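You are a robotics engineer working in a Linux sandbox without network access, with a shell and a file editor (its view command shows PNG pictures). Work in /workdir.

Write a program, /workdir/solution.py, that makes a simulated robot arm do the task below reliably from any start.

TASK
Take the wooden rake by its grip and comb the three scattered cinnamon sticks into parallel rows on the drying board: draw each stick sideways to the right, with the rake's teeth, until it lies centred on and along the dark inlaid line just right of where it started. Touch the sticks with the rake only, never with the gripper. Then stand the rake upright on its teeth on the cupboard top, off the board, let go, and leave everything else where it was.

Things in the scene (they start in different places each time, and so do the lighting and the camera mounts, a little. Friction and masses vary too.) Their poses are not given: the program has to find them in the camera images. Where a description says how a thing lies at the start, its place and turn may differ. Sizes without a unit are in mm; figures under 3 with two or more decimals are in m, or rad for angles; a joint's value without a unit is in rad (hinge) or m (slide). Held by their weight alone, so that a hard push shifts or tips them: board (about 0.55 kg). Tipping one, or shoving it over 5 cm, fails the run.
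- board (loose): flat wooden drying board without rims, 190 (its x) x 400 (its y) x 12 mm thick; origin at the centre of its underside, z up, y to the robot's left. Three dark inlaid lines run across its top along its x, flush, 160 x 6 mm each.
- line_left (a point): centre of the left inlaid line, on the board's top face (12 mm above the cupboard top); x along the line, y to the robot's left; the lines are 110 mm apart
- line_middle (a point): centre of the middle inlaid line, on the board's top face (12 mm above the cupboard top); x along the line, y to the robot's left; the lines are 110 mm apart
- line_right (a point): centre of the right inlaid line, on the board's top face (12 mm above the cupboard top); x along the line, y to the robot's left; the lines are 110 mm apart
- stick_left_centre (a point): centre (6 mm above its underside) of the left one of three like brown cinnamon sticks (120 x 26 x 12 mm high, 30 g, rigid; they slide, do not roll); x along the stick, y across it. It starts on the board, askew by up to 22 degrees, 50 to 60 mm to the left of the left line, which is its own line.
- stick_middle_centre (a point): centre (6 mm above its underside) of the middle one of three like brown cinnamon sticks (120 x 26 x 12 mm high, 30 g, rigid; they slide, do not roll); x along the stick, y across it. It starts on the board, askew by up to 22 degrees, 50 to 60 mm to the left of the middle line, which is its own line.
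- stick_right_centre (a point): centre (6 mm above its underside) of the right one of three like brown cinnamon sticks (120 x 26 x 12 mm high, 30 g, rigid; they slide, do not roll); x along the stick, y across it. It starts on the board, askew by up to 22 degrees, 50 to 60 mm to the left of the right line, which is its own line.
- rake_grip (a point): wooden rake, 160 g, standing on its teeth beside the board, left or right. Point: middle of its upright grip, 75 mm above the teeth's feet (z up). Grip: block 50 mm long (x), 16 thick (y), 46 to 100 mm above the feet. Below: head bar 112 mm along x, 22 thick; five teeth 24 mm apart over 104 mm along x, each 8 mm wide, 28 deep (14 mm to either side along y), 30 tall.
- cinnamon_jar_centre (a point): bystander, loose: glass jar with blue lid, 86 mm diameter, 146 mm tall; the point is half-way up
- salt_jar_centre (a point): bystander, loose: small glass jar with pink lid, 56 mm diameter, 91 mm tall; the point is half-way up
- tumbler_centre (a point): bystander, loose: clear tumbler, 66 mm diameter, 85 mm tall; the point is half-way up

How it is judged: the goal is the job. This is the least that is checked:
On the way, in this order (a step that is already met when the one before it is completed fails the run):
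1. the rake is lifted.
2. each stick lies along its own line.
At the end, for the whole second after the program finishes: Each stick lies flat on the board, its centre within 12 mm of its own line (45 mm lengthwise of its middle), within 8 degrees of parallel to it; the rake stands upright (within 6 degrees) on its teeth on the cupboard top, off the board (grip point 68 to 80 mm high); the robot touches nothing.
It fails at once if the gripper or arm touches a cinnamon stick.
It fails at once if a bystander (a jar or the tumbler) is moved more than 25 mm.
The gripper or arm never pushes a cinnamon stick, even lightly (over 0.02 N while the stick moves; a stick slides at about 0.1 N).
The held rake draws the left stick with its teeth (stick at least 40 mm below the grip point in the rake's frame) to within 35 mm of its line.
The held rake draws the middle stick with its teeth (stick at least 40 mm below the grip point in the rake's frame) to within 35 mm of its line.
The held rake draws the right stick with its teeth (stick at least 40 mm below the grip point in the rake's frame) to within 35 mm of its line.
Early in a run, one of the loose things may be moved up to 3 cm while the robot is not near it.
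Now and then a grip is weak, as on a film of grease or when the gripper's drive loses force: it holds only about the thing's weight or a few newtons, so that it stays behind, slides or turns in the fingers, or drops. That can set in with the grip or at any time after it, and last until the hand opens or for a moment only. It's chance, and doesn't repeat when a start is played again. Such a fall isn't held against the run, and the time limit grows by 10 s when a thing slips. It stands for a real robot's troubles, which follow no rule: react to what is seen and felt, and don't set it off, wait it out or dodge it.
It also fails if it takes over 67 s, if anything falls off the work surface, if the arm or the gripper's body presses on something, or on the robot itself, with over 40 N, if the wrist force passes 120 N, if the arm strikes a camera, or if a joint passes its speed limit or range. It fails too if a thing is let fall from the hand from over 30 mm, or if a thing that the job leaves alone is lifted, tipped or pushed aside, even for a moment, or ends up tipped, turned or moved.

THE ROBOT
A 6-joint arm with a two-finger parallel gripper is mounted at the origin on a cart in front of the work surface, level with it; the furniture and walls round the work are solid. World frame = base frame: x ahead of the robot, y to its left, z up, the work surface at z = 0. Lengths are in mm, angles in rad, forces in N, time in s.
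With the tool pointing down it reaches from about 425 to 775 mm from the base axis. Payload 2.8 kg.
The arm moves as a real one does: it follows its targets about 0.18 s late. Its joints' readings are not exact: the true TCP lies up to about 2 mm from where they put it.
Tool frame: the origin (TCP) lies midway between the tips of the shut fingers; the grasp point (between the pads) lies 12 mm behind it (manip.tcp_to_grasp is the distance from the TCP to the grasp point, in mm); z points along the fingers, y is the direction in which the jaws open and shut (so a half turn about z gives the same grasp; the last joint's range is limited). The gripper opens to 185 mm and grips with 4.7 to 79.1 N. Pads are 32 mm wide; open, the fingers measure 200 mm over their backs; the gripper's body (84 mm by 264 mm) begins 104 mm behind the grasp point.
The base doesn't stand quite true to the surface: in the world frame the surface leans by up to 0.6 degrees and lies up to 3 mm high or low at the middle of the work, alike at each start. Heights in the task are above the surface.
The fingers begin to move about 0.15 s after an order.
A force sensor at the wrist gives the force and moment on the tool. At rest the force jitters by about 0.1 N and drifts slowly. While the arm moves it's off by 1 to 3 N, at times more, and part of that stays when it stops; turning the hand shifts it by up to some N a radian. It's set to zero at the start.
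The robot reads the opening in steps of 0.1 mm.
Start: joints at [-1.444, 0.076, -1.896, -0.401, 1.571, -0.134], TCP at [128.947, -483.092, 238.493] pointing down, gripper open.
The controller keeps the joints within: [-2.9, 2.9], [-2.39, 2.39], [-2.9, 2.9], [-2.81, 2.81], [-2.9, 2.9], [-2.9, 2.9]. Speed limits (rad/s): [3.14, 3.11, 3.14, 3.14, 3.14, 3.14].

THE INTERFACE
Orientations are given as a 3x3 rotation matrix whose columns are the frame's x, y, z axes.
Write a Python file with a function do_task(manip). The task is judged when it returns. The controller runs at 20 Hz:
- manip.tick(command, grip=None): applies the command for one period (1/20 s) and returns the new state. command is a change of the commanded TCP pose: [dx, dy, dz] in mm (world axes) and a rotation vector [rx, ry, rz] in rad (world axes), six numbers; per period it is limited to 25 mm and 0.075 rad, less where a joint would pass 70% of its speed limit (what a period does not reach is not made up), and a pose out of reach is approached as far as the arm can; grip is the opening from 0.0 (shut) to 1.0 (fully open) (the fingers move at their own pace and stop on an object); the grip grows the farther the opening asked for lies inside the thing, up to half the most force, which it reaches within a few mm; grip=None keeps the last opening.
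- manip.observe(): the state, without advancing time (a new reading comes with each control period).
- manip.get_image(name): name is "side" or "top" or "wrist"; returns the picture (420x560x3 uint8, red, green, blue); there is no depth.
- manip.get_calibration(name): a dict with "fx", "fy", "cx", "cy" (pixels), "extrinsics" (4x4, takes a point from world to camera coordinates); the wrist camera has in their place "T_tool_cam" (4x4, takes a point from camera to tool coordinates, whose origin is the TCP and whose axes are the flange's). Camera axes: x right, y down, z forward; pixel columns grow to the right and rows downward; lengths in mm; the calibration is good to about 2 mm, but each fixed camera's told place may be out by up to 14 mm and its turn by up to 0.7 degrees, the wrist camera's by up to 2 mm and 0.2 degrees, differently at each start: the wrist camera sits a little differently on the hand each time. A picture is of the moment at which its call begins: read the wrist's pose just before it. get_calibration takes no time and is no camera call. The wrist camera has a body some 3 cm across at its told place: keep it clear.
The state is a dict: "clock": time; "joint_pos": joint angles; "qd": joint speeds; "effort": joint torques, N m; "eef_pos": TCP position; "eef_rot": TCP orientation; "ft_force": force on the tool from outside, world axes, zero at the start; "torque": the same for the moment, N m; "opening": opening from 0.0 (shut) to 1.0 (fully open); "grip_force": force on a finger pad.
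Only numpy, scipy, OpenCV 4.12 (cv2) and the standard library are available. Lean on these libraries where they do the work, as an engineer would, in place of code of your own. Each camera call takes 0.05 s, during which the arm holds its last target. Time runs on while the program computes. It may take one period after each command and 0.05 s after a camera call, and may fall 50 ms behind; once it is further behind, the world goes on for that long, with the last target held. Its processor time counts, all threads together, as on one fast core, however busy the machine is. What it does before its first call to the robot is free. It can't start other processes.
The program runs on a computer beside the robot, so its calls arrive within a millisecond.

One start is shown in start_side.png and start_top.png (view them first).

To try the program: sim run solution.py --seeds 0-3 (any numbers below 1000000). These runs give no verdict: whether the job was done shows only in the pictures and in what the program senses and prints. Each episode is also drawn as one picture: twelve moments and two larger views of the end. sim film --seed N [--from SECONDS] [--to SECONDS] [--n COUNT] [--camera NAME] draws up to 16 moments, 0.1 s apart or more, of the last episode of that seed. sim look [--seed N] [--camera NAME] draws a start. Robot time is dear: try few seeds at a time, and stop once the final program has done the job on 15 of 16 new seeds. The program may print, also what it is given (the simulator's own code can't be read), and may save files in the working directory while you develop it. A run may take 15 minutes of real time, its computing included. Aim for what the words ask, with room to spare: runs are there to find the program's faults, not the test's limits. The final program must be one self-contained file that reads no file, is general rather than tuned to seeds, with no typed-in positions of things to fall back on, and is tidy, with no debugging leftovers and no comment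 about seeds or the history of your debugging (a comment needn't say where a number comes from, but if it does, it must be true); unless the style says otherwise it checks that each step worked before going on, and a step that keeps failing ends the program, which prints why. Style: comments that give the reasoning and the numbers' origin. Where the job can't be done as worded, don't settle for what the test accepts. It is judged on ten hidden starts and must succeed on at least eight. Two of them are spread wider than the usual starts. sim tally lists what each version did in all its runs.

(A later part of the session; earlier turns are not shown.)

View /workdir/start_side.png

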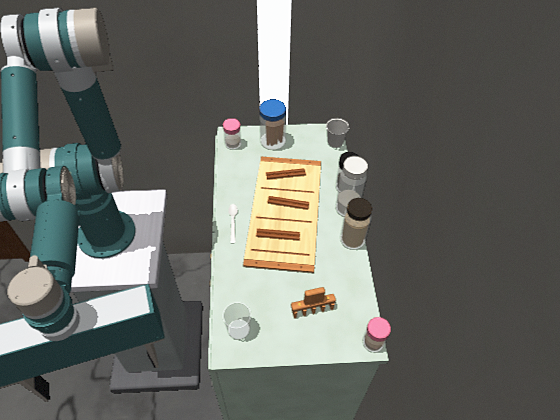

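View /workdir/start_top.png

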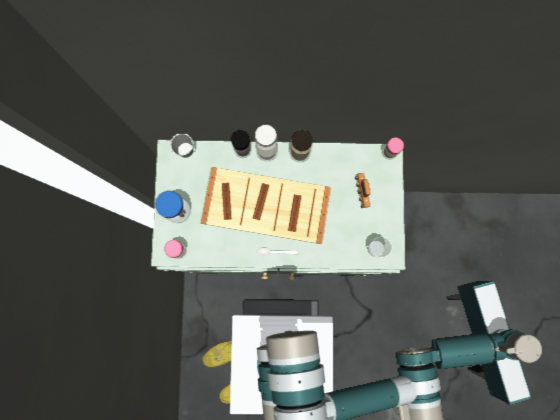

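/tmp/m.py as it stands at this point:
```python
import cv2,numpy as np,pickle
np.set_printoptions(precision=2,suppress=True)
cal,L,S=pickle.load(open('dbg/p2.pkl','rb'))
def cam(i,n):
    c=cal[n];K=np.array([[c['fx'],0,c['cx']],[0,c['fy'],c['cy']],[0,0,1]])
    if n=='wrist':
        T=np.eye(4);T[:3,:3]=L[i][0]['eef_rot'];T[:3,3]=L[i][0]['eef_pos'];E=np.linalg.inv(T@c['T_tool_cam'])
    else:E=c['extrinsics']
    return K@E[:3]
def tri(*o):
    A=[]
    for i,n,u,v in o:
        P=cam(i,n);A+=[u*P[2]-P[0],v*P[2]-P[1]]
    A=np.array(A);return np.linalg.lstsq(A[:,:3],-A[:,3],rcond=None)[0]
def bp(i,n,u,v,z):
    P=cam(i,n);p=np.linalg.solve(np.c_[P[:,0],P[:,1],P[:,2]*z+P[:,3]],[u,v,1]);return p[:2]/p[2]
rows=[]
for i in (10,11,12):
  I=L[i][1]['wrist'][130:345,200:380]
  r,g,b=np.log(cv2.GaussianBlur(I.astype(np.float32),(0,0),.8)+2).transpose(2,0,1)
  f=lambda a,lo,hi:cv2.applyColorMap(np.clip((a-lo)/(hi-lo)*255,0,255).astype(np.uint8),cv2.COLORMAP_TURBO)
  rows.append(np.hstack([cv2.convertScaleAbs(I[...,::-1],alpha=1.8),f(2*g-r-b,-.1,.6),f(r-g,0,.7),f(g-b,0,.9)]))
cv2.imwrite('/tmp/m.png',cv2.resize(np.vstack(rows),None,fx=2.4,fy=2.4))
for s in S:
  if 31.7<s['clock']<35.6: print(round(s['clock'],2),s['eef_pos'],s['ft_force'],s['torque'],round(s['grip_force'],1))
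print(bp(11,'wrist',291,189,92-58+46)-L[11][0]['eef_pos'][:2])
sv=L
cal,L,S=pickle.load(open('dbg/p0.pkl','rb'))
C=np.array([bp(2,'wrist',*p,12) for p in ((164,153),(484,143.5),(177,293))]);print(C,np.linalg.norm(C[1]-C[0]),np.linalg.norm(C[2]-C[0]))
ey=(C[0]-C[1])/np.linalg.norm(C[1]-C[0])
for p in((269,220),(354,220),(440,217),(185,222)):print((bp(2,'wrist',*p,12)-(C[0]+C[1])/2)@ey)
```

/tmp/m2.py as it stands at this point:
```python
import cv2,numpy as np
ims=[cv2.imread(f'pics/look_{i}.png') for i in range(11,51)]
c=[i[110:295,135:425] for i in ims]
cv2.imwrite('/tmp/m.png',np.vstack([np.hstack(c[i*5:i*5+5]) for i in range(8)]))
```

```bash
cd /workdir; cat > solution.py <<'E'
"""Comb three cinnamon sticks onto their inlaid lines with a hand rake.

The top camera finds the board and the rake roughly; everything that has to be exact is
measured with the wrist camera just before it is used. The rake is held deep and carried
low, so that if it slides it lands on its teeth while still between the fingers. The sticks
are drawn right one first, because a combed stick would close the gap that its right-hand
neighbour is entered by. Then the rake is stood on a free spot beside the board.

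Units are mm, rad, N and s. A "pose" is (x, y, yaw) seen from above; a "hand pose" is
(x, y, z, yaw) of the TCP with the fingers pointing down.
"""
import cv2
import numpy as np
from scipy.optimize import minimize
from scipy.spatial.transform import Rotation

DEG = np.pi / 180

# Sizes from the task. Pairs are half sizes along x and y.
BOARD, BOARD_TOP = (95, 200), 12
LINE = (80, 3)
STICK, STICK_TOP = (60, 13), 12
STICK_START = 55                 # a stick starts 50 to 60 mm left of its line
TEETH = (52, 14)
GRIP = (25, 8)
RAKE_BOXES = [(0, 56, 11, 30, 46), (0, *GRIP, 46, 100)] + [
    (x, 4, 14, 0, 30) for x in range(-48, 49, 24)]   # centre x, half x, half y, z from, z to
TALLEST_BYSTANDER = 146
BODY = (42, 132)                 # the gripper's body
FULL_OPENING = 185
REACH = (430, 765)
PERIOD = 0.05

# Measured in wrist camera pictures.
LINES_Y = (-150, -40, 70)        # in the board's frame
NAMES = ("right", "middle", "left")
END_STRIP = 20                   # darker wood across both ends of the board
PIN = (37, 46)                   # x and z of the front brass pin on the rake's head
CAMERA_AHEAD = 90                # the camera's told 72 mm along tool x, plus its body
# The walls are too featureless to locate in a run, so they are taken from the cupboard's
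# edges. The far wall is flush with its edge (felt); the left one stands about 50 mm beyond
# its edge (triangulated; the gripper's body was still free 58 mm beyond it).
WALL_BEYOND_EDGE = np.array([-5, 48])

GRASP_Z = 56                     # fingertips 10 mm above the head: 44 mm of grip in the jaws
ABOVE_RAKE = 125                 # fingertips 25 mm above the grip, and above tumbler and salt
SURVEY_Z = 260                   # from here the wrist camera sees the cupboard's whole depth
CARRY = BOARD_TOP + STICK_TOP + 8    # feet 8 mm over the sticks; the surface is true to ~3
SKIM = 3                         # teeth this far off the board push below a stick's middle
ENTRY_ROOM = 9                   # wanted on each side of the teeth: about 3x the aiming error
GOOD_OFFSET, GOOD_SKEW = 5, 3.5 * DEG    # under half the task's 12 mm and 8 degrees
GOOD_LENGTHWISE = 42             # the task's 45 mm less the camera's error

# Speeds in mm/s. A turn counts as TURN_LEVER mm a radian, which keeps FAST under both of
# the controller's limits (25 mm and 0.075 rad a period).
FAST, CARRYING, CAREFUL, DRAWING, FEELING = 460, 170, 110, 55, 6
TURN_LEVER = 320
BUMP_FORCE = 12                  # well above the sensor's 1 to 3 N error in motion
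TOUCH_FORCE = 1.5                # at FEELING speed the sensor is steady to about 0.3 N
PIN_SLIP = 0.8                   # pixels; sliding straight down moves the pin 0.27 px a mm


class Failure(Exception):
    """The job cannot go on."""


class Slip(Exception):
    """The rake is no longer held as it was."""


class Bump(Exception):
    """The hand met something unexpected and has backed off."""


# ---------------------------------------------------------------- plane geometry

def spin(yaw):
    return np.array([[np.cos(yaw), -np.sin(yaw)], [np.sin(yaw), np.cos(yaw)]])


def to_world(frame, points):
    return np.asarray(points, float) @ spin(frame[2]).T + frame[:2]


def to_local(frame, points):
    return (np.asarray(points, float) - frame[:2]) @ spin(frame[2])


def compose(frame, pose):
    return np.r_[to_world(frame, pose[:2]), frame[2] + pose[2]]


def relative(frame, pose):
    return np.r_[to_local(frame, pose[:2]), pose[2] - frame[2]]


def fold(yaw):
    """The same axis, with its angle between -90 and 90 degrees."""
    return (yaw + np.pi / 2) % np.pi - np.pi / 2


def outline(half, count=2):
    """Points along the two long sides of a rectangle; by default its corners."""
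    return np.array([(x, y) for y in (-half[1], half[1])
                     for x in np.linspace(-half[0], half[0], count)], float)


def box_distance(points, half):
    """Distance of local points from a rectangle, negative inside it."""
    excess = np.abs(points) - half
    return np.linalg.norm(excess.clip(0), axis=-1) + excess.max(axis=-1).clip(None, 0)


def spread(poses, points):
    """Local points placed at each of many poses: an array [pose, point, xy]."""
    poses = np.atleast_2d(poses)
    placed = np.exp(1j * poses[:, 2:3]) * (np.asarray(points, float) @ (1, 1j))
    return np.stack([placed.real, placed.imag], -1) + poses[:, None, :2]


def at_height(pose, z):
    return np.array([pose[0], pose[1], z, pose[2]])


# ---------------------------------------------------------------- vision

def colour_ratios(image):
    """log(R/G), log(G/B) and where they mean something. The arm's shadows hardly change them."""
    smooth = cv2.GaussianBlur(image.astype(np.float32), (0, 0), 0.8)
    r, g, b = cv2.split(cv2.log(smooth + 2))
    return r - g, g - b, smooth.max(axis=2) > 28     # darker than that is the pads' noise


def morph(mask, operation, size):
    disc = cv2.getStructuringElement(cv2.MORPH_ELLIPSE, (size, size))
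    return cv2.morphologyEx(mask.astype(np.uint8), operation, disc) > 0


def blobs(mask, least_area):
    """The mask's connected parts, largest first."""
    _, labels, stats, _ = cv2.connectedComponentsWithStats(mask.astype(np.uint8))
    order = np.argsort(-stats[1:, cv2.CC_STAT_AREA]) + 1
    return [labels == k for k in order if stats[k, cv2.CC_STAT_AREA] >= least_area]


def evidence(yes, no):
    """+1 for, -1 against, 0 where the picture cannot tell (hidden by the hand, say)."""
    return yes.astype(np.float32) - (no & ~yes)


class View:
    """One picture with its projection, its pixels sorted into cupboard top and wood."""

    def __init__(self, image, calibration, world_to_camera):
        c = calibration
        intrinsics = np.array([[c["fx"], 0, c["cx"]], [0, c["fy"], c["cy"]], [0, 0, 1]])
        self.projection = intrinsics @ world_to_camera[:3]
        red, yellow, lit = colour_ratios(image)
        # The mint top is the only large, bright, faintly green surface (yellow - red is
        # about 0.16 on it and under 0.08 on walls, glass and fingers). It is the white balance.
        mint = (yellow - red > 0.09) & (red > -0.2) & (red < 0) & (image[..., 1] > 70)
        if mint.sum() < 500:
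            raise Failure("the cupboard top is not in the picture")
        top_red, top_yellow = np.median(red[mint]), np.median(yellow[mint])
        self.red, self.yellow = red - top_red, yellow - top_yellow
        # The clear tumbler's base keeps about half of the top's green, hence the 0.7.
        self.top = (lit & (yellow - red > 0.7 * (top_yellow - top_red))
                    & (abs(self.red) < 0.08) & (abs(self.yellow) < 0.1))
        # Against the top, the palest wood is about 0.25 redder and 0.28 yellower.
        self.wood = lit & (self.red + self.yellow > 0.28) & (self.yellow > 0.11)

    def plane(self, z):
        """Homography from (x, y) at height z to pixels."""
        p = self.projection
        return np.c_[p[:, :2], p[:, 2] * z + p[:, 3]]

    def on_plane(self, mask, z):
        """Where the mask's pixels lie if they are at height z."""
        pixels = np.argwhere(mask)[:, ::-1].astype(float)
        return cv2.perspectiveTransform(pixels[None], np.linalg.inv(self.plane(z)))[0]

    def rectify(self, layer, frame, z, half, cell):
        """The layer seen from straight above round a frame: columns along x, rows along y."""
        grid = np.eye(3)
        grid[:2, :2] = spin(frame[2]) * cell
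        grid[:2, 2] = to_world(frame, -np.array(half))
        size = tuple(int(2 * h // cell) + 1 for h in half)
        return cv2.warpPerspective(layer.astype(np.float32, copy=False), self.plane(z) @ grid,
                                   size, flags=cv2.INTER_LINEAR | cv2.WARP_INVERSE_MAP)

    def silhouette(self, boxes, pose, z):
        """Share of each pixel that upright boxes standing at height z cover."""
        canvas = np.zeros(self.wood.shape, np.uint8)
        for x, half_x, half_y, *heights in boxes:
            base = to_world(pose, outline((half_x, half_y)) + (x, 0))
            pixels = [cv2.perspectiveTransform(base[None], self.plane(z + h))[0] for h in heights]
            hull = cv2.convexHull((np.vstack(pixels) * 16).round().astype(np.int32))
            cv2.fillConvexPoly(canvas, hull, 255, cv2.LINE_AA, shift=4)
        return canvas * np.float32(1 / 255)

    def covered(self, boxes, pose, z, margin):
        """Pixels within margin pixels of the boxes' silhouette."""
        return morph(self.silhouette(boxes, pose, z) > 0.5, cv2.MORPH_DILATE, 2 * margin + 1)


def patch(points, half, rim):
    """Template of a rectangle: +1 inside, -1 in a rim round it."""
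    distance = box_distance(points, half)
    return np.where(distance < rim, (-distance).clip(-1, 1), 0)


def match(view, layers, draw, half, guess, z, reach, turn):
    """Best pose near guess for the flat templates draw(points), one for each evidence layer.

    A 2 mm, 2 degree search is followed by a 1 mm, 0.5 degree one. Also returns the score as
    a share of the templates' weight: 1 is all seen and agreeing, 0 hidden or chance.
    """
    pose = np.array(guess, float)
    for cell, slack, span, step in ((2, reach, turn, 2 * DEG), (1, 4, 1.5 * DEG, 0.5 * DEG)):
        points = np.stack(np.meshgrid(*[np.arange(-h, h + 1, cell) for h in half]), -1)
        templates = [t.astype(np.float32) for t in draw(points)]
        offsets = np.stack(np.meshgrid(*[np.arange(-slack, slack + 1, cell)] * 2), -1)
        stay = 0.2 * np.linalg.norm(offsets, axis=-1)     # breaks ties towards the guess
        found = []
        for yaw in np.arange(-span, span + step / 2, step):
            frame = pose + (0, 0, yaw)
            score = sum(cv2.matchTemplate(view.rectify(layer, frame, z, np.add(half, slack), cell),
                                          template, cv2.TM_CCORR)
                        for layer, template in zip(layers, templates)) - stay
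            peak = np.unravel_index(score.argmax(), score.shape)
            found.append((score[peak], compose(frame, (*offsets[peak], 0))))
        best, pose = max(found, key=lambda item: item[0])
    return pose, best / sum(abs(t).sum() for t in templates)


def rough_layout(view):
    """Poses of board and rake, and the middle and left edge of the top, from the top camera."""
    top = view.on_plane(morph(view.top, cv2.MORPH_OPEN, 3) & blobs(view.top, 1)[0], 0)
    low, high = top.min(axis=0), top.max(axis=0)
    parts = blobs(view.wood, 100)      # the rake covers about 300 pixels, the board 7000
    parts = [p for p in parts if np.all(view.on_plane(p, 0).mean(axis=0) > low)]
    if len(parts) < 2:
        raise Failure("the top camera does not show both the board and the rake")
    # The brown jar and the spare cinnamon also pass as wood, but are much greyer than the rake.
    rake = max(parts[1:], key=lambda p: np.percentile((view.red + view.yellow)[p], 75))

    def lengthwise(points):
        axis = np.linalg.eigh(np.cov(points.T))[1][:, 1]
        return np.r_[points.mean(axis=0), fold(np.arctan2(axis[1], axis[0]))]

    board = lengthwise(view.on_plane(parts[0], BOARD_TOP))
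    board[2] = fold(board[2] + np.pi / 2)
    return board, lengthwise(view.on_plane(rake, 45)), (low + high) / 2, high[1]


def board_shades(view, board, hidden):
    """Redness of the bare board and of the sticks, which cover an eighth of it."""
    inner = view.silhouette([(0, BOARD[0], BOARD[1] - END_STRIP, 0, 0)], board, BOARD_TOP) > 0.5
    shades = view.red[inner & view.wood & ~hidden]
    if len(shades) < 2000:
        raise Failure("the board is not where it was last seen")
    return np.percentile(shades, [40, 95])


def find_board(view, guess, hidden):
    """The board's pose from its outline, its inlaid lines and its end strips."""
    pale, stick = board_shades(view, guess, hidden)
    wood = view.wood & ~hidden
    # In redness the strips lie about half-way from board to stick, the lines a little beyond.
    dark = wood & (view.red > pale + 0.3 * (stick - pale))
    sticks = morph(view.red > pale + 0.7 * (stick - pale), cv2.MORPH_OPEN, 11)
    marks = evidence(dark, wood) * ~morph(sticks, cv2.MORPH_DILATE, 7)

    def draw(points):
        inlay = sum(patch(points - (0, y), LINE, 4) for y in LINES_Y)
        strips = sum(patch(points - (0, side * (BOARD[1] - END_STRIP / 2)),
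                           (BOARD[0], END_STRIP / 2), 8) for side in (-1, 1))
        edge = patch(points, BOARD, 10) * (box_distance(points, BOARD) > -10)
        return edge, 2 * inlay + strips / 2

    pose, score = match(view, (evidence(wood, view.top), marks), draw, (106, 210), guess,
                        BOARD_TOP, reach=60, turn=8 * DEG)
    if score < 0.15:
        raise Failure(f"the board cannot be made out (score {score:.2f})")
    return pose


def find_sticks(view, board, guesses, hidden):
    """The sticks' poses in the board's frame; None for one that is not seen well enough."""
    pale, stick = board_shades(view, board, hidden)
    wood = view.wood & ~hidden
    # The opening removes the lines, which are as dark as the sticks but only 6 mm wide.
    dark = morph(morph(wood & (view.red > pale + 0.62 * (stick - pale)), cv2.MORPH_CLOSE, 3),
                 cv2.MORPH_OPEN, 13)
    layer = evidence(dark, wood | view.top)
    found = []
    for guess in guesses:
        pose, score = match(view, [layer], lambda points: [patch(points, STICK, 6)], (66, 20),
                            compose(board, guess), BOARD_TOP + STICK_TOP / 2,
                            reach=44, turn=36 * DEG)
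        # Bare board scores below zero, a stick half hidden by the hand about 0.45.
        found.append(relative(board, pose) if score > 0.3 else None)
    return found


def find_rake(view, guess, z, board):
    """Pose of the rake standing at height z near guess, by fitting its silhouette."""
    rake = morph(view.wood, cv2.MORPH_OPEN, 3)
    if z > 0:
        # On the board, the rake is about half-way from board to stick in redness.
        pale, stick = board_shades(view, board, np.zeros_like(rake))
        share = (view.red - pale) / (stick - pale)
        rake = morph(morph(rake & (share > 0.27) & (share < 0.78), cv2.MORPH_OPEN, 7),
                     cv2.MORPH_CLOSE, 13)
    else:
        rake &= ~view.covered([(0, *BOARD, 0, BOARD_TOP)], board, 0, 4)
    layer = evidence(rake, view.top | view.wood)
    start, _ = match(view, [layer], lambda points: [patch(points, (56, 13), 6)], (62, 20),
                     guess, z + 40, reach=60, turn=24 * DEG)
    simplex = start + np.vstack([np.zeros(3), np.diag([4, 4, 0.05])])
    pose = minimize(lambda p: -float(np.vdot(view.silhouette(RAKE_BOXES, p, z), layer)), start,
                    method="Nelder-Mead",
                    options=dict(initial_simplex=simplex, maxfev=70)).x
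    inside, near = (view.covered(RAKE_BOXES, pose, z, margin) for margin in (0, 12))
    overlap = (rake & inside).sum() / max(((layer != 0) & inside | rake & near).sum(), 1)
    # An upright rake overlaps its silhouette by about 0.85; one on its side is far wider.
    if overlap < 0.6 or (rake & inside).sum() < 0.4 * inside.sum():
        raise Failure(f"no upright rake where it should be (overlap {overlap:.2f})")
    return pose


def find_pin(image, near):
    """Sub-pixel centre of the brass pin within 25 pixels of near, or None."""
    u, v = np.round(near).astype(int) - 25
    red, yellow, _ = colour_ratios(image[v:v + 51, u:u + 51])
    # Brass is about 0.37 greener than the wood round it; the ramp is centred half-way up.
    green = yellow - red
    weight = ((green - np.median(green[15:36]) - 0.12) / 0.12).clip(0, 1) * (yellow > 0.3)
    parts = blobs(weight > 0, 70)      # the pin covers about 150 pixels
    if not parts:
        return None
    moments = cv2.moments((weight * parts[0]).astype(np.float32))
    return np.array([moments["m10"], moments["m01"]]) / moments["m00"] + (u, v)


class Room:
    """Free space on the rake's side of the cupboard, from one wrist picture, and the walls."""

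    CELL, HALF = 2, (300, 500)

    def __init__(self, view, middle, board, rake):
        self.frame = np.r_[middle, 0]
        known = (view.covered(RAKE_BOXES, rake, 0, 5)
                 | view.covered([(0, *BOARD, 0, BOARD_TOP)], board, 0, 6))
        # Whatever is not plainly bare top counts as an obstacle, hidden parts too. Specks
        # under 10 mm are the edges of shadows.
        free = view.rectify(view.top | known, self.frame, 0, self.HALF, self.CELL) > 0.5
        cells = np.argwhere(np.ones_like(free))[:, ::-1] * self.CELL - self.HALF + middle
        free |= (box_distance(to_local(board, cells), BOARD) < 6).reshape(free.shape)
        free = morph(free, cv2.MORPH_CLOSE, 5)
        self.distance = self.CELL * cv2.distanceTransform(free.astype(np.uint8), cv2.DIST_L2, 5)
        top = view.on_plane(morph(view.top, cv2.MORPH_OPEN, 9) & blobs(view.top, 1)[0], 0)
        self.walls = top.max(axis=0) + WALL_BEYOND_EDGE
        if rake[1] < board[1]:
            self.walls[1] = np.inf     # the left wall is out of sight and out of the way

    def clearance(self, poses):
        """Gap between the rake at each pose and the nearest obstacle or edge."""
        spine = spread(poses, [(x, 0) for x in np.linspace(-44, 44, 7)])
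        cells = ((spine - self.frame[:2] + self.HALF) / self.CELL).round().astype(int)
        cells = cells.clip(0, np.array(self.distance.shape[::-1]) - 1)
        return self.distance[cells[..., 1], cells[..., 0]].min(axis=1) - TEETH[1]

    def hand_fits(self, poses):
        """Whether the hand at each pose is within reach, and body and camera off the walls."""
        extent = spread(poses, [*outline(BODY), (CAMERA_AHEAD, 0)]).max(axis=1)
        radius = np.linalg.norm(np.atleast_2d(poses)[:, :2], axis=1)
        return (extent < self.walls).all(axis=1) & (radius > REACH[0]) & (radius < REACH[1])


# ---------------------------------------------------------------- the arm

def pointing_down(yaw):
    return Rotation.from_euler("z", yaw).as_matrix() @ np.diag([1.0, -1.0, -1.0])


class Arm:
    """Moves the downward-pointing hand along straight legs, guarded by the force sensor."""

    def __init__(self, manip):
        self.manip = manip
        self.state = manip.observe()
        self.wrist = manip.get_calibration("wrist")
        self.tool_from_camera = np.array(self.wrist["T_tool_cam"], float)
        self.target = self.measured()
        self.rotation = self.state["eef_rot"]
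        self.watch = None              # called after every period while something is held

    def measured(self):
        rotation = self.state["eef_rot"]
        return np.r_[self.state["eef_pos"], np.arctan2(rotation[1, 0], rotation[0, 0])]

    @property
    def pose(self):
        return self.target[[0, 1, 3]]

    @property
    def opening(self):
        return self.state["opening"] * FULL_OPENING

    def step(self, target=None, opening=None):
        target = self.target if target is None else np.array(target, float)
        rotation = pointing_down(target[3])
        turn = Rotation.from_matrix(rotation @ self.rotation.T).as_rotvec()
        self.state = self.manip.tick(np.r_[target[:3] - self.target[:3], turn],
                                     None if opening is None else opening / FULL_OPENING)
        self.target, self.rotation = target, rotation
        if self.watch:
            self.watch()

    def settle(self, within=1.5):
        """Let the arm catch up with its target: it runs 0.18 s behind."""
        for _ in range(16):
            if (np.linalg.norm(self.state["eef_pos"] - self.target[:3]) < within
                    and abs(self.state["qd"]).max() < 0.015 * within):
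                return
            self.step()

    def move(self, waypoints, speed, opening=None):
        """One trapezoidal run through hand poses, reaching its speed in a quarter second."""
        path = np.vstack([self.target, waypoints])
        legs = np.diff(path, axis=0)
        marks = np.r_[0, np.cumsum(np.maximum(np.linalg.norm(legs[:, :3], axis=1),
                                              TURN_LEVER * abs(legs[:, 3])) + 1e-6)]
        start_force, acceleration = self.state["ft_force"], speed / 0.25
        done = pace = 0
        clock = self.state["clock"] - PERIOD
        while done < marks[-1]:
            # Each slip picture holds the arm for a period, which the next step makes up.
            elapsed = np.clip(self.state["clock"] - clock, PERIOD, 2 * PERIOD)
            clock = self.state["clock"]
            pace = min(speed, pace + acceleration * elapsed,
                       np.sqrt(2 * acceleration * (marks[-1] - done)))
            done = min(done + min(pace * elapsed, FAST * PERIOD), marks[-1])
            self.step([np.interp(done, marks, column) for column in path.T], opening)
            if np.linalg.norm(self.state["ft_force"] - start_force) > BUMP_FORCE:
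                self.step(self.measured())
                raise Bump(f"the hand met something at {self.state['eef_pos'].round()}")

    def rise_to(self, z, speed=CAREFUL):
        self.move([at_height(self.pose, z)], speed)
        self.settle(3)

    def force_z(self):
        """Vertical force at rest, averaged over the jitter."""
        readings = []
        for _ in range(3):
            self.step()
            readings.append(self.state["ft_force"][2])
        return np.mean(readings)

    def feel_down(self, lowest, speed=FEELING):
        """Creep down until something pushes back; the TCP height then, or None."""
        resting = self.force_z()
        while self.target[2] > lowest:
            self.step(self.target - (0, 0, speed * PERIOD, 0))
            if self.state["ft_force"][2] - resting > TOUCH_FORCE + speed / 20:
                height = self.state["eef_pos"][2]
                self.step(at_height(self.pose, height))    # take back the lag at once
                return height
        return None

    def set_fingers(self, opening):
        """Order an opening and wait out the fingers' 0.15 s delay and their travel."""
        for count in range(30):
            before = self.opening
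            self.step(opening=opening)
            if count > 3 and abs(self.opening - before) < 0.3:
                return

    def camera_from_tool(self):
        return np.linalg.inv(self.tool_from_camera)

    def look(self):
        self.state = self.manip.observe()
        tool = np.eye(4)
        tool[:3, :3], tool[:3, 3] = self.state["eef_rot"], self.state["eef_pos"]
        return View(self.manip.get_image("wrist"), self.wrist,
                    np.linalg.inv(tool @ self.tool_from_camera))

    def pixel_of(self, tool_point):
        x, y, z, _ = np.linalg.solve(self.tool_from_camera, [*tool_point, 1])
        c = self.wrist
        return np.array([c["fx"] * x / z + c["cx"], c["fy"] * y / z + c["cy"]])


# ---------------------------------------------------------------- stroke planning

def is_combed(stick, line):
    return abs(stick[1] - line) < GOOD_OFFSET and abs(stick[2]) < GOOD_SKEW


def plan_stroke(sticks, index):
    """Rake poses in the board's frame for one stroke, or None if the teeth cannot get in.

    Two sticks skewed towards each other leave as little as 31 mm for teeth 28 mm deep, so the
    rake's turn and its shift along the sticks are searched for the roomiest way in.
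    """
    stick, line = sticks[index], LINES_Y[index]
    side = 1 if stick[1] > line - GOOD_OFFSET else -1     # -1 brings back an overshot stick
    own = to_world(stick, outline(STICK, 25))
    behind = [to_world(s, outline(STICK, 25)) for s in sticks if side * (s[1] - stick[1]) > 0]
    behind = np.vstack([np.empty((0, 2)), *behind])
    options = []
    for yaw in stick[2] + np.arange(-24, 25, 3) * DEG:
        for shift in range(-45, 46, 5):
            frame = np.array([stick[0] + shift, stick[1], yaw])
            near, far = (side * p[abs(p[:, 0]) < TEETH[0] + 6, 1]
                         for p in (to_local(frame, own), to_local(frame, behind)))
            room = min((far.min(initial=np.inf) - near.max()) / 2 - TEETH[1], ENTRY_ROOM)
            # Room comes first; then a centred rake, turned a little less than the stick.
            cost = -room + 0.06 * abs(shift) + 2 * abs(yaw - 0.7 * stick[2])
            entry = compose(frame, (0, side * (near.max() + room + TEETH[1]), 0))
            options.append((cost, room, shift, entry))
    _, room, shift, entry = min(options, key=lambda option: option[0])
    if room < 2:
        return None
    travel = stick[1] - line
    if abs(shift) > 25:
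        # So far off centre the stick would swing away: only open the gap for the next stroke.
        return [entry, entry - (0, side * (room + min(15, abs(travel))), 0)]
    # Friction takes the stick along on a slant of up to 1 in 4, towards the line's middle.
    slant = np.clip(stick[0], -abs(travel) / 4, abs(travel) / 4)
    end = np.array([stick[0] + shift - slant, line + side * (STICK[1] + TEETH[1]), 0])
    # The rake is square to the line after 60% of the way; the rest squares the stick.
    return [entry, np.r_[0.4 * entry[:2] + 0.6 * end[:2], 0], end]


# ---------------------------------------------------------------- the job

class Job:
    def __init__(self, manip):
        self.manip = manip
        self.arm = Arm(manip)
        self.board = self.room = None
        self.sticks = [np.array([0.0, line + STICK_START, 0]) for line in LINES_Y]
        self.strokes = [0, 0, 0]
        self.rake = None               # its pose when last seen or put down
        self.rake_z = 0                # height of what it stands on: top or board
        self.feet = GRASP_Z            # TCP height at which the held rake's feet reach the top
        self.hand_turn = 0             # yaw of the hand against the held rake
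        self.empty_force = 0           # vertical force just before the grasp
        self.pin = None                # the pin's pixel just after the grasp
        self.next_pin_check = 0

    def say(self, text):
        print(f"{self.arm.state['clock']:5.1f} s  {text}")

    # -- looking

    def survey(self):
        """Find board and rake roughly from above, then fly over the rake's side and measure."""
        arm, calibration = self.arm, self.manip.get_calibration("top")
        board, rake, middle, left_edge = rough_layout(
            View(self.manip.get_image("top"), calibration, np.array(calibration["extrinsics"])))
        # The top camera may be 35 mm out, so the body's whole swing stays inside the left edge.
        goal = np.array([middle[0], min(rake[1], left_edge - np.hypot(*BODY))])
        # Swing round the base: a straight line would pass inside the arm's reach.
        ends = [(np.hypot(*p[:2]), np.arctan2(p[1], p[0]), *p[2:])
                for p in (arm.target, (*goal, SURVEY_Z, 0))]
        arm.move([(r * np.cos(a), r * np.sin(a), z, yaw)
                  for r, a, z, yaw in np.linspace(*ends, 20)[1:]], FAST)
        arm.settle()
        view = arm.look()
        self.board = find_board(view, board, np.zeros_like(view.wood))
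        self.rake = find_rake(view, rake, 0, self.board)
        self.room = Room(view, middle, self.board, self.rake)

    def measure_sticks(self):
        """Update board and sticks with the rake in hand; whether all three were seen."""
        view = self.arm.look()
        hand = self.arm.measured()
        hidden = view.covered(RAKE_BOXES, hand[[0, 1, 3]], hand[2] - GRASP_Z, 6)
        self.board = find_board(view, self.board, hidden)
        found = find_sticks(view, self.board, self.sticks, hidden)
        self.sticks = [old if new is None else new for old, new in zip(self.sticks, found)]
        return all(new is not None for new in found)

    def inspect(self):
        """Hover near the board's middle, between two sticks so as to hide none, and measure."""
        spots = np.arange(-60, 31, 5)    # the camera sees about 200 mm to either side
        for attempt in range(3):
            gaps = np.min([abs(spots - stick[1]) for stick in self.sticks], axis=0)
            y = spots[np.argmax(gaps.clip(0, 50) - abs(spots - LINES_Y[1] / 2) / 50)]
            self.carry_to(compose(self.board, (0, y, 0)))
            self.arm.settle()
            if self.measure_sticks():
                return
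            spots = spots[abs(spots - y) > 20]
        raise Failure("not all three sticks can be seen on the board")

    def watch_grip(self):
        """Raise Slip if the squeeze fades or, checked five times a second, the pin has moved."""
        arm = self.arm
        if arm.state["grip_force"] < 15:     # a sound grip reads about 40 N
            raise Slip("the grip has lost its force")
        if self.pin is not None and arm.state["clock"] >= self.next_pin_check:
            self.next_pin_check = arm.state["clock"] + 3.5 * PERIOD
            pin = find_pin(self.manip.get_image("wrist"), self.pin)
            arm.state = self.manip.observe()
            if pin is None or np.linalg.norm(pin - self.pin) > PIN_SLIP:
                raise Slip("the rake has moved in the fingers")

    # -- taking, carrying and standing the rake

    def choose_grasp(self):
        """(turn of the hand against the rake, hand pose, opening) that keeps off the walls.

        Across the grip is the working grasp. Close to the left wall the 264 mm body does not
        fit that way, and the grip is taken by its ends, camera away from the wall. In the
        corner the hand also stays short, and the closing fingers slide the rake towards it.
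        """
        options = [(0, 0, 2 * GRIP[1] + 22)] + [
            (-np.pi / 2, short, 2 * (GRIP[0] + short) + 22) for short in (0, 15, 30, 45)]
        for turn, short, opening in options:
            hand = compose(self.rake, (-short, 0, turn))
            if self.room.hand_fits(hand)[0] and (not short or self.room.clearance(
                    compose(self.rake, (-2 * short, 0, 0)))[0] > 5):
                return turn, hand, opening
        raise Failure("the gripper cannot get at the rake without touching a wall")

    def hover(self, hand, opening):
        """Bring the empty hand over the rake, turning it away from the walls if need be."""
        arm = self.arm
        path = [at_height(hand, self.rake_z + ABOVE_RAKE)]
        if not self.room.hand_fits(np.linspace(arm.pose, hand, 20)[1:]).all():
            inside = self.room.walls - np.hypot(*BODY)
            path[:0] = [np.r_[np.minimum(p[:2], inside), p[2:]] for p in (arm.target, path[0])]
        arm.move(path, FAST, opening)
        arm.settle()

    def grasp(self):
        """Look at the rake from just above, take it by its grip and check that it is there."""
        arm = self.arm
        for _ in range(3):
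            turn, hand, opening = self.choose_grasp()
            self.hover(hand, min(opening + 40, FULL_OPENING))    # wider, to see past the fingers
            self.rake = find_rake(arm.look(), self.rake, self.rake_z, self.board)
            self.hand_turn, hand, opening = self.choose_grasp()
            if self.hand_turn == turn and np.linalg.norm(hand[:2] - arm.pose[:2]) < 15:
                break
        else:
            raise Failure("the rake is not found in the same place twice")
        arm.move([at_height(hand, arm.target[2])], CAREFUL, opening)
        arm.settle(2)
        arm.move([at_height(hand, self.rake_z + GRASP_Z)], CAREFUL)
        arm.settle()
        self.empty_force = arm.force_z()
        arm.set_fingers(0)
        self.feet = arm.state["eef_pos"][2] - self.rake_z
        self.pin = None
        if not self.between_fingers():
            raise Slip(f"the fingers closed to {arm.opening:.1f} mm, which is not the grip")
        if not self.hand_turn:           # held by the ends, the fingers hide the pins
            self.pin = find_pin(self.manip.get_image("wrist"),
                                arm.pixel_of((PIN[0], 0, GRASP_Z - PIN[1])))
            if self.pin is None:
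                raise Slip("the rake does not sit squarely in the fingers")
        arm.watch = self.watch_grip

    def between_fingers(self):
        return abs(self.arm.opening - 2 * GRIP[0 if self.hand_turn else 1]) < 3

    def hanging(self):
        """Whether the wrist carries the rake: at least half of its 1.6 N."""
        return self.empty_force - self.arm.force_z() > 0.8

    def held_pose(self):
        return self.arm.pose - (0, 0, self.hand_turn)

    def route(self, goal):
        """Shortest low way for the rake, with at most one bend, past the bystanders; or None."""
        start, room = self.held_pose(), self.room
        # 22 mm covers the tumbler's rim, which overhangs the base that is seen, and map error.
        wanted = min(22, *room.clearance([start, goal]) - 2)
        bends = [(start + goal) / 2] + [
            np.r_[start[:2] + (dx, dy), yaw] for dx in range(-180, 181, 30)
            for dy in range(-120, 121, 30) for yaw in (start[2], goal[2])]
        bends.sort(key=lambda b: np.hypot(*(b - start)[:2]) + np.hypot(*(goal - b)[:2]))
        for bend in bends:
            poses = np.vstack([np.linspace(start, bend, 20)[1:], np.linspace(bend, goal, 40)])
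            off_board = box_distance(to_local(self.board, poses[:, :2]), BOARD) > -25
            if (np.all(room.clearance(poses)[off_board] >= wanted)
                    and room.hand_fits(poses + (0, 0, self.hand_turn)).all()):
                return [bend, goal]
        return None

    def carry_to(self, goal, height=CARRY):
        """Lift the rake's feet to a height and bring it over goal."""
        arm = self.arm
        if arm.target[2] < self.feet + height - 2:
            arm.rise_to(self.feet + height)
        path = self.route(goal)
        if path is not None:
            arm.move([at_height(p + (0, 0, self.hand_turn), self.feet + height) for p in path],
                     CARRYING)
            return
        # Hemmed in, so over the top. There is nowhere to put the rake down on the way, so a
        # slip is only acted on once it is down again.
        self.say("no low way past the bystanders: lifting the rake over them")
        watch, arm.watch = arm.watch, None
        high, hand = self.feet + TALLEST_BYSTANDER + 20, goal + (0, 0, self.hand_turn)
        arm.move([at_height(arm.pose, high), at_height(hand, high),
                  at_height(hand, self.feet + height)], 1.5 * CARRYING)
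        arm.watch = watch

    def parking_spot(self):
        """The nearest roomy place on the bare top where the working grasp fits."""
        room, here = self.room, self.held_pose()
        spots = np.array([(x, y, 0.0) for x in range(-200, 201, 10)
                          for y in range(-400, 401, 10)]) + room.frame
        to_board = box_distance(to_local(self.board, spread(spots, outline(TEETH, 5))), BOARD)
        clearance = np.minimum(room.clearance(spots), to_board.min(axis=1))
        # 10 mm to spare at the walls, so that the grasp still fits after measuring again.
        fits = (room.hand_fits(spots + (10, 10, 0)) & room.hand_fits(spots)
                & room.hand_fits(spots + (0, 0, self.hand_turn)) & (clearance > 15))
        if not fits.any():
            raise Failure("there is no free place to stand the rake")
        # 45 mm of room still leaves some if a neighbour has been shifted 3 cm meanwhile.
        cost = np.linalg.norm(spots[:, :2] - here[:2], axis=1) - 10 * clearance.clip(0, 45)
        return spots[fits][cost[fits].argmin()]

    def touch_down(self, surface):
        """Lower the held rake onto the top or the board and learn its true height there."""
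        arm = self.arm
        arm.settle(2)
        # Lean and arm error put the surface within about 4 mm of where it is expected.
        arm.move([at_height(arm.pose, self.feet + surface + 5)], DRAWING)
        arm.settle()
        height = arm.feel_down(self.feet + surface - 7)
        if height is None:
            raise Slip("the rake's feet do not meet the surface")
        self.feet = height - surface

    def let_go(self, surface):
        arm = self.arm
        arm.watch = None
        self.rake, self.rake_z = self.held_pose(), surface
        arm.set_fingers(2 * GRIP[0 if self.hand_turn else 1] + 22)
        arm.rise_to(max(surface + ABOVE_RAKE, arm.target[2]), CARRYING)

    def park(self, height=CARRY):
        self.carry_to(self.parking_spot(), height)
        self.touch_down(0)
        self.let_go(0)

    def take_rake(self):
        """End up with the working grasp, first moving the rake off the wall if it needs that."""
        for _ in range(3):
            self.grasp()
            if not self.hand_turn:
                return
            self.say("the rake is too near the wall: moving it out by the ends of its grip")
            self.arm.rise_to(self.feet + 10)
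            if not self.hanging():
                raise Slip("the rake stayed behind")
            self.park(10)
        raise Failure("the rake cannot be moved clear of the wall")

    # -- after a slip

    def footing(self, poses):
        """Height of the flat surface under the whole rake at each pose; NaN if there is none."""
        feet = to_local(self.board, spread(poses, outline(TEETH, 9)))
        to_board = box_distance(feet, BOARD)
        to_sticks = np.min([box_distance(to_local(s, feet), STICK) for s in self.sticks], axis=0)
        # Between the end strips only: against them the rake cannot be told apart.
        on_board = ((to_board.max(axis=1) < -3) & (to_sticks.min(axis=1) > 4)
                    & (abs(feet[..., 1]).max(axis=1) < BOARD[1]))
        on_top = (to_board.min(axis=1) > 8) & (self.room.clearance(poses) > 3)
        return np.where(on_board, BOARD_TOP, np.where(on_top, 0, np.nan))

    def recover(self):
        """Stand a slipping rake on the nearest flat place and let go, ready for a new grasp."""
        arm = self.arm
        arm.watch = None
        arm.step(arm.measured())
        arm.settle()
        over_board = box_distance(to_local(self.board, arm.pose[:2]), BOARD) < 0
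        surface = BOARD_TOP if over_board else 0
        # With its teeth already down among the sticks, the rake is over bare board.
        if self.between_fingers() and arm.target[2] > self.feet + surface + 2 * SKIM:
            if over_board:
                self.measure_sticks()
            if np.isnan(self.footing(self.held_pose())[0]):
                surface = self.move_to_footing()
        if self.between_fingers():
            arm.feel_down(self.feet + surface, 3 * FEELING)
        self.let_go(surface)

    def move_to_footing(self):
        """Get the rake off a stick or the board's edge, where it would fall over if let go."""
        arm = self.arm
        for slack in (6, 12):
            if self.hanging():
                break
            # It has slid down onto something. Loosened fingers keep it upright while they
            # go down after it and take a fresh hold.
            arm.set_fingers(arm.opening + slack)
            arm.feel_down(self.feet + BOARD_TOP + STICK_TOP, 3 * FEELING)
            arm.set_fingers(0)
            arm.rise_to(self.feet + CARRY + STICK_TOP)
        here = self.held_pose()
        spots = here + np.array([(x, y, yaw * DEG) for x in range(-40, 41, 10)
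                                 for y in range(-120, 121, 4) for yaw in (0, -10, 10, -20, 20)])
        # Room for the hand's 3 mm of wander to either side.
        surfaces = sum(self.footing(spots + (0, dy, 0)) for dy in (-3, 3)) / 2
        cost = np.linalg.norm((spots - here) * (1, 1, 100), axis=1) + 0 * surfaces
        cost[~self.room.hand_fits(spots + (0, 0, self.hand_turn))] = np.nan
        if np.isnan(cost).all():
            raise Failure("there is no flat place nearby to put the slipping rake down")
        best = np.nanargmin(cost)
        self.carry_to(spots[best], CARRY + STICK_TOP)
        arm.settle()
        return surfaces[best]

    # -- combing

    def stroke(self, index, poses):
        """Set the teeth down beside a stick and draw it."""
        arm = self.arm
        self.strokes[index] += 1
        entry, *rest = (compose(self.board, pose) for pose in poses)
        self.carry_to(entry)
        self.touch_down(BOARD_TOP)
        z = self.feet + BOARD_TOP + SKIM
        # Where the stick should end up is where the next search for it starts.
        travel = poses[-1][1] - poses[0][1]
        self.sticks[index] = self.sticks[index] + (0, travel / 2, 0)
        arm.move([at_height(pose, z) for pose in (entry, *rest)], DRAWING)
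        arm.settle(1)
        self.sticks[index] = compose(poses[-1], (0, np.sign(travel) * (STICK[1] + TEETH[1]), 0))
        # Back off before rising, so that the teeth do not rub the stick on their way up.
        clear = compose(rest[-1], (0, -np.sign(travel) * 6, 0))
        arm.move([at_height(clear, z), at_height(clear, self.feet + CARRY)], CAREFUL)
        arm.settle(3)

    def comb(self):
        """Draw sticks, measuring after each stroke, until all three are seen on their lines."""
        while True:
            self.inspect()
            self.say("  ".join(
                f"{name}: {s[1] - line:+.0f} mm, {s[2] / DEG:+.1f} deg, {s[0]:+.0f} along"
                for name, s, line in zip(NAMES, self.sticks, LINES_Y)))
            waiting = [k for k in range(3) if not is_combed(self.sticks[k], LINES_Y[k])]
            if not waiting:
                break
            plans = ((k, plan_stroke(self.sticks, k)) for k in waiting if self.strokes[k] < 4)
            plan = next(((k, poses) for k, poses in plans if poses), None)
            if plan is None:
                raise Failure(f"the {NAMES[waiting[0]]} stick cannot be brought onto its line")
            self.stroke(*plan)

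    def run(self):
        self.survey()
        combed = False
        for _ in range(5):
            try:
                self.take_rake()
                if not combed:
                    self.comb()
                    combed = True
                self.park()
                break
            except (Slip, Bump) as trouble:
                self.say(f"{trouble}: putting the rake down to take it afresh")
                self.recover()
        else:
            raise Failure("the rake keeps slipping")
        self.arm.set_fingers(80)
        rake = find_rake(self.arm.look(), self.rake, 0, self.board)
        if self.footing(rake)[0] != 0:
            raise Failure("the rake does not stand on the bare cupboard top")
        if max(abs(stick[0]) for stick in self.sticks) > GOOD_LENGTHWISE:
            raise Failure("a stick lies too far from the middle of its line, lengthwise")
        self.say("done: the sticks lie on their lines and the rake stands beside the board")


def do_task(manip):
    cv2.setNumThreads(1)               # processor time counts, all threads together
    try:
        Job(manip).run()
    except (Failure, Bump) as reason:
        print(f"Stopped: {reason}")
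E
cat > harness.txt <<'E'

import pickle, os, time, traceback
_task=do_task
class _M:
    def __init__(s,m): s.m=m; s.S=[]; s.I=[]; s.g=1; s.inj=None; s.t0=None
    def __getattr__(s,k): return getattr(s.m,k)
    def tick(s,c,grip=None):
        if grip is not None: s.g=grip
        g=s.g
        if INJECT and s.S: g=INJECT(s,g)
        r=s.m.tick(c,g); s.S.append(r); return r
    def get_image(s,n):
        st=s.m.observe(); im=s.m.get_image(n); s.I.append((n,st,im)); return im
_log=[]
def _wrap(name):
    f=globals()[name]
    def g(*a,**k):
        t=time.process_time()
        try: r=f(*a,**k)
        except Exception as e: _log.append((name,len(_m.I)-1,a[1:3] if name!='match' else None,repr(e),0)); raise
        _log.append((name,len(_m.I)-1,None,r,time.process_time()-t)); return r
    globals()[name]=g
for _n in ('find_pin','find_rake','find_board','find_sticks','match','rough_layout','plan_stroke'): _wrap(_n)
def do_task(m):
    global _m
    _m=_M(m)
    try: _task(_m)
    except BaseException: traceback.print_exc(); raise
    finally:
        try:
            if TAIL: 
                for n in ('side','top'): _m.get_image(n)
        except BaseException: pass
        cal={n:m.get_calibration(n) for n in('top','side','wrist')}
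        fn='dbg/r_%d.pkl'%(len([f for f in os.listdir('dbg') if f.startswith('r_')])*0+int(time.time()*10)%10000000)
        pickle.dump((cal,_m.I,_m.S,_log),open(fn,'wb')); print(fn)
E
cat > dev.sh <<'E'
#!/bin/bash
# usage: dev.sh seeds [inject file]
( cat solution.py; echo "INJECT=None; TAIL=True"; [ -n "$2" ] && cat $2; cat harness.txt ) > dev.py
sim run dev.py --seeds $1
E
chmod +x dev.sh
cat > /tmp/t.py <<'E'
import sys;sys.path.insert(0,'/workdir')
from solution import *
import pickle,time
np.set_printoptions(precision=2,suppress=True)
cal,L,S=pickle.load(open('dbg/p2.pkl','rb'))
def wv(i):
    T=np.eye(4);T[:3,:3]=L[i][0]['eef_rot'];T[:3,3]=L[i][0]['eef_pos']
    return View(L[i][1]['wrist'],cal['wrist'],np.linalg.inv(T@cal['wrist']['T_tool_cam']))
t=time.time();b,r,mid,le=rough_layout(View(L[0][1]['top'],cal['top'],cal['top']['extrinsics']));print(b,r,mid,le,time.time()-t)
t=time.time();v=wv(2);b=find_board(v,b,np.zeros_like(v.wood));print(b,time.time()-t)
t=time.time();r=find_rake(v,r,0,b);print(r,time.time()-t)
t=time.time();room=Room(v,mid,b,r);print(room.walls,time.time()-t)
print(find_rake(wv(3),r,0,b))
for i in (11,12):
    t=time.time();v=wv(i);p=L[i][0]['eef_pos'];h=v.covered(RAKE_BOXES,np.r_[p[:2],0],p[2]-58,6)
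    b=find_board(v,b,h);s=find_sticks(v,b,[np.array([0,l+55,0]) for l in LINES_Y],h);print(b,s,time.time()-t)
    print(find_pin(L[i][1]['wrist'],(290,190)))
    if i==11: t=time.time();print([plan_stroke(s,k) for k in range(3)],time.time()-t)
for s in range(148):
    I=cv2.imread(f'pics/look_{s+1 if s<8 else s+3}.png')[...,::-1].copy()
    b,r,mid,le=rough_layout(View(I,cal['top'],cal['top']['extrinsics']))
    q=relative(b,r)
    if not(225<abs(q[1])<480 and abs(le-mid[1]-410)<25 and abs(b[2])<.3 and abs(r[2])<.6): print(s,b,r,mid,le)
cv2.imwrite('/tmp/m.png',cv2.applyColorMap((room.distance*3).clip(0,255).astype(np.uint8).T[::-1,::-1].copy(),cv2.COLORMAP_TURBO))
E
python3 /tmp/t.py
```

View /tmp/m.png

```text
[503.17 -62.54   0.05] [525.75 370.65   0.1 ] [504.13   1.45] 416.3491241420741 0.3470020294189453
[501.63 -50.55   0.03] 0.36847424507141113
[548.75 375.88   0.06] 0.13402843475341797
[716.02 475.21] 0.05068373680114746
[549.18 374.57   0.05]
[503.63 -50.49   0.03] [array([ -3.16, -95.09,   0.35]), array([ 7.12, 12.26,  0.02]), array([-14.07, 126.45,  -0.26])] 0.42316746711730957
[290.63 188.61]
[[array([-13.24, -54.65,   0.24]), array([ -5.3 , -95.66,   0.  ]), array([   0., -123.,    0.])], [array([ 6.49, 48.26,  0.02]), array([ 2.6, 11.5,  0. ]), array([  0., -13.,   0.])], [array([ -5.99, 164.46,  -0.21]), array([ -2.4 , 123.98,   0.  ]), array([ 0., 97.,  0.])]] 0.1056821346282959
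[503.63 -50.49   0.03] [array([ -3.76, -96.37,   0.35]), array([ 3.  , 11.01,  0.01]), array([-13.35, 125.24,  -0.25])] 0.3867795467376709
[290.62 188.59]
15 [502.49  19.25  -0.18] [485.23 304.76   0.53] [541.33  22.96] 505.3187164960969
16 [509.05  63.24  -0.07] [ 446.43 -304.67   -0.14] [661.99 -34.33] 454.13291023414524
17 [527.92   8.9   -0.04] [-78.31 161.23  -0.13] [ 330.51 -231.63] 439.5485152935998
22 [485.71  -4.58   0.04] [ 516.94 -299.46    0.68] [480.77   5.37] 423.0560225722696
Traceback (most recent call last):
  File "/tmp/t.py", line 21, in <module>
    b,r,mid,le=rough_layout(View(I,cal['top'],cal['top']['extrinsics']))
               ~~~~~~~~~~~~^^^^^^^^^^^^^^^^^^^^^^^^^^^^^^^^^^^^^^^^^^^^^
  File "/workdir/solution.py", line 243, in rough_layout
    raise Failure("the top camera does not show both the board and the rake")
solution.Failure: the top camera does not show both the board and the rake
```

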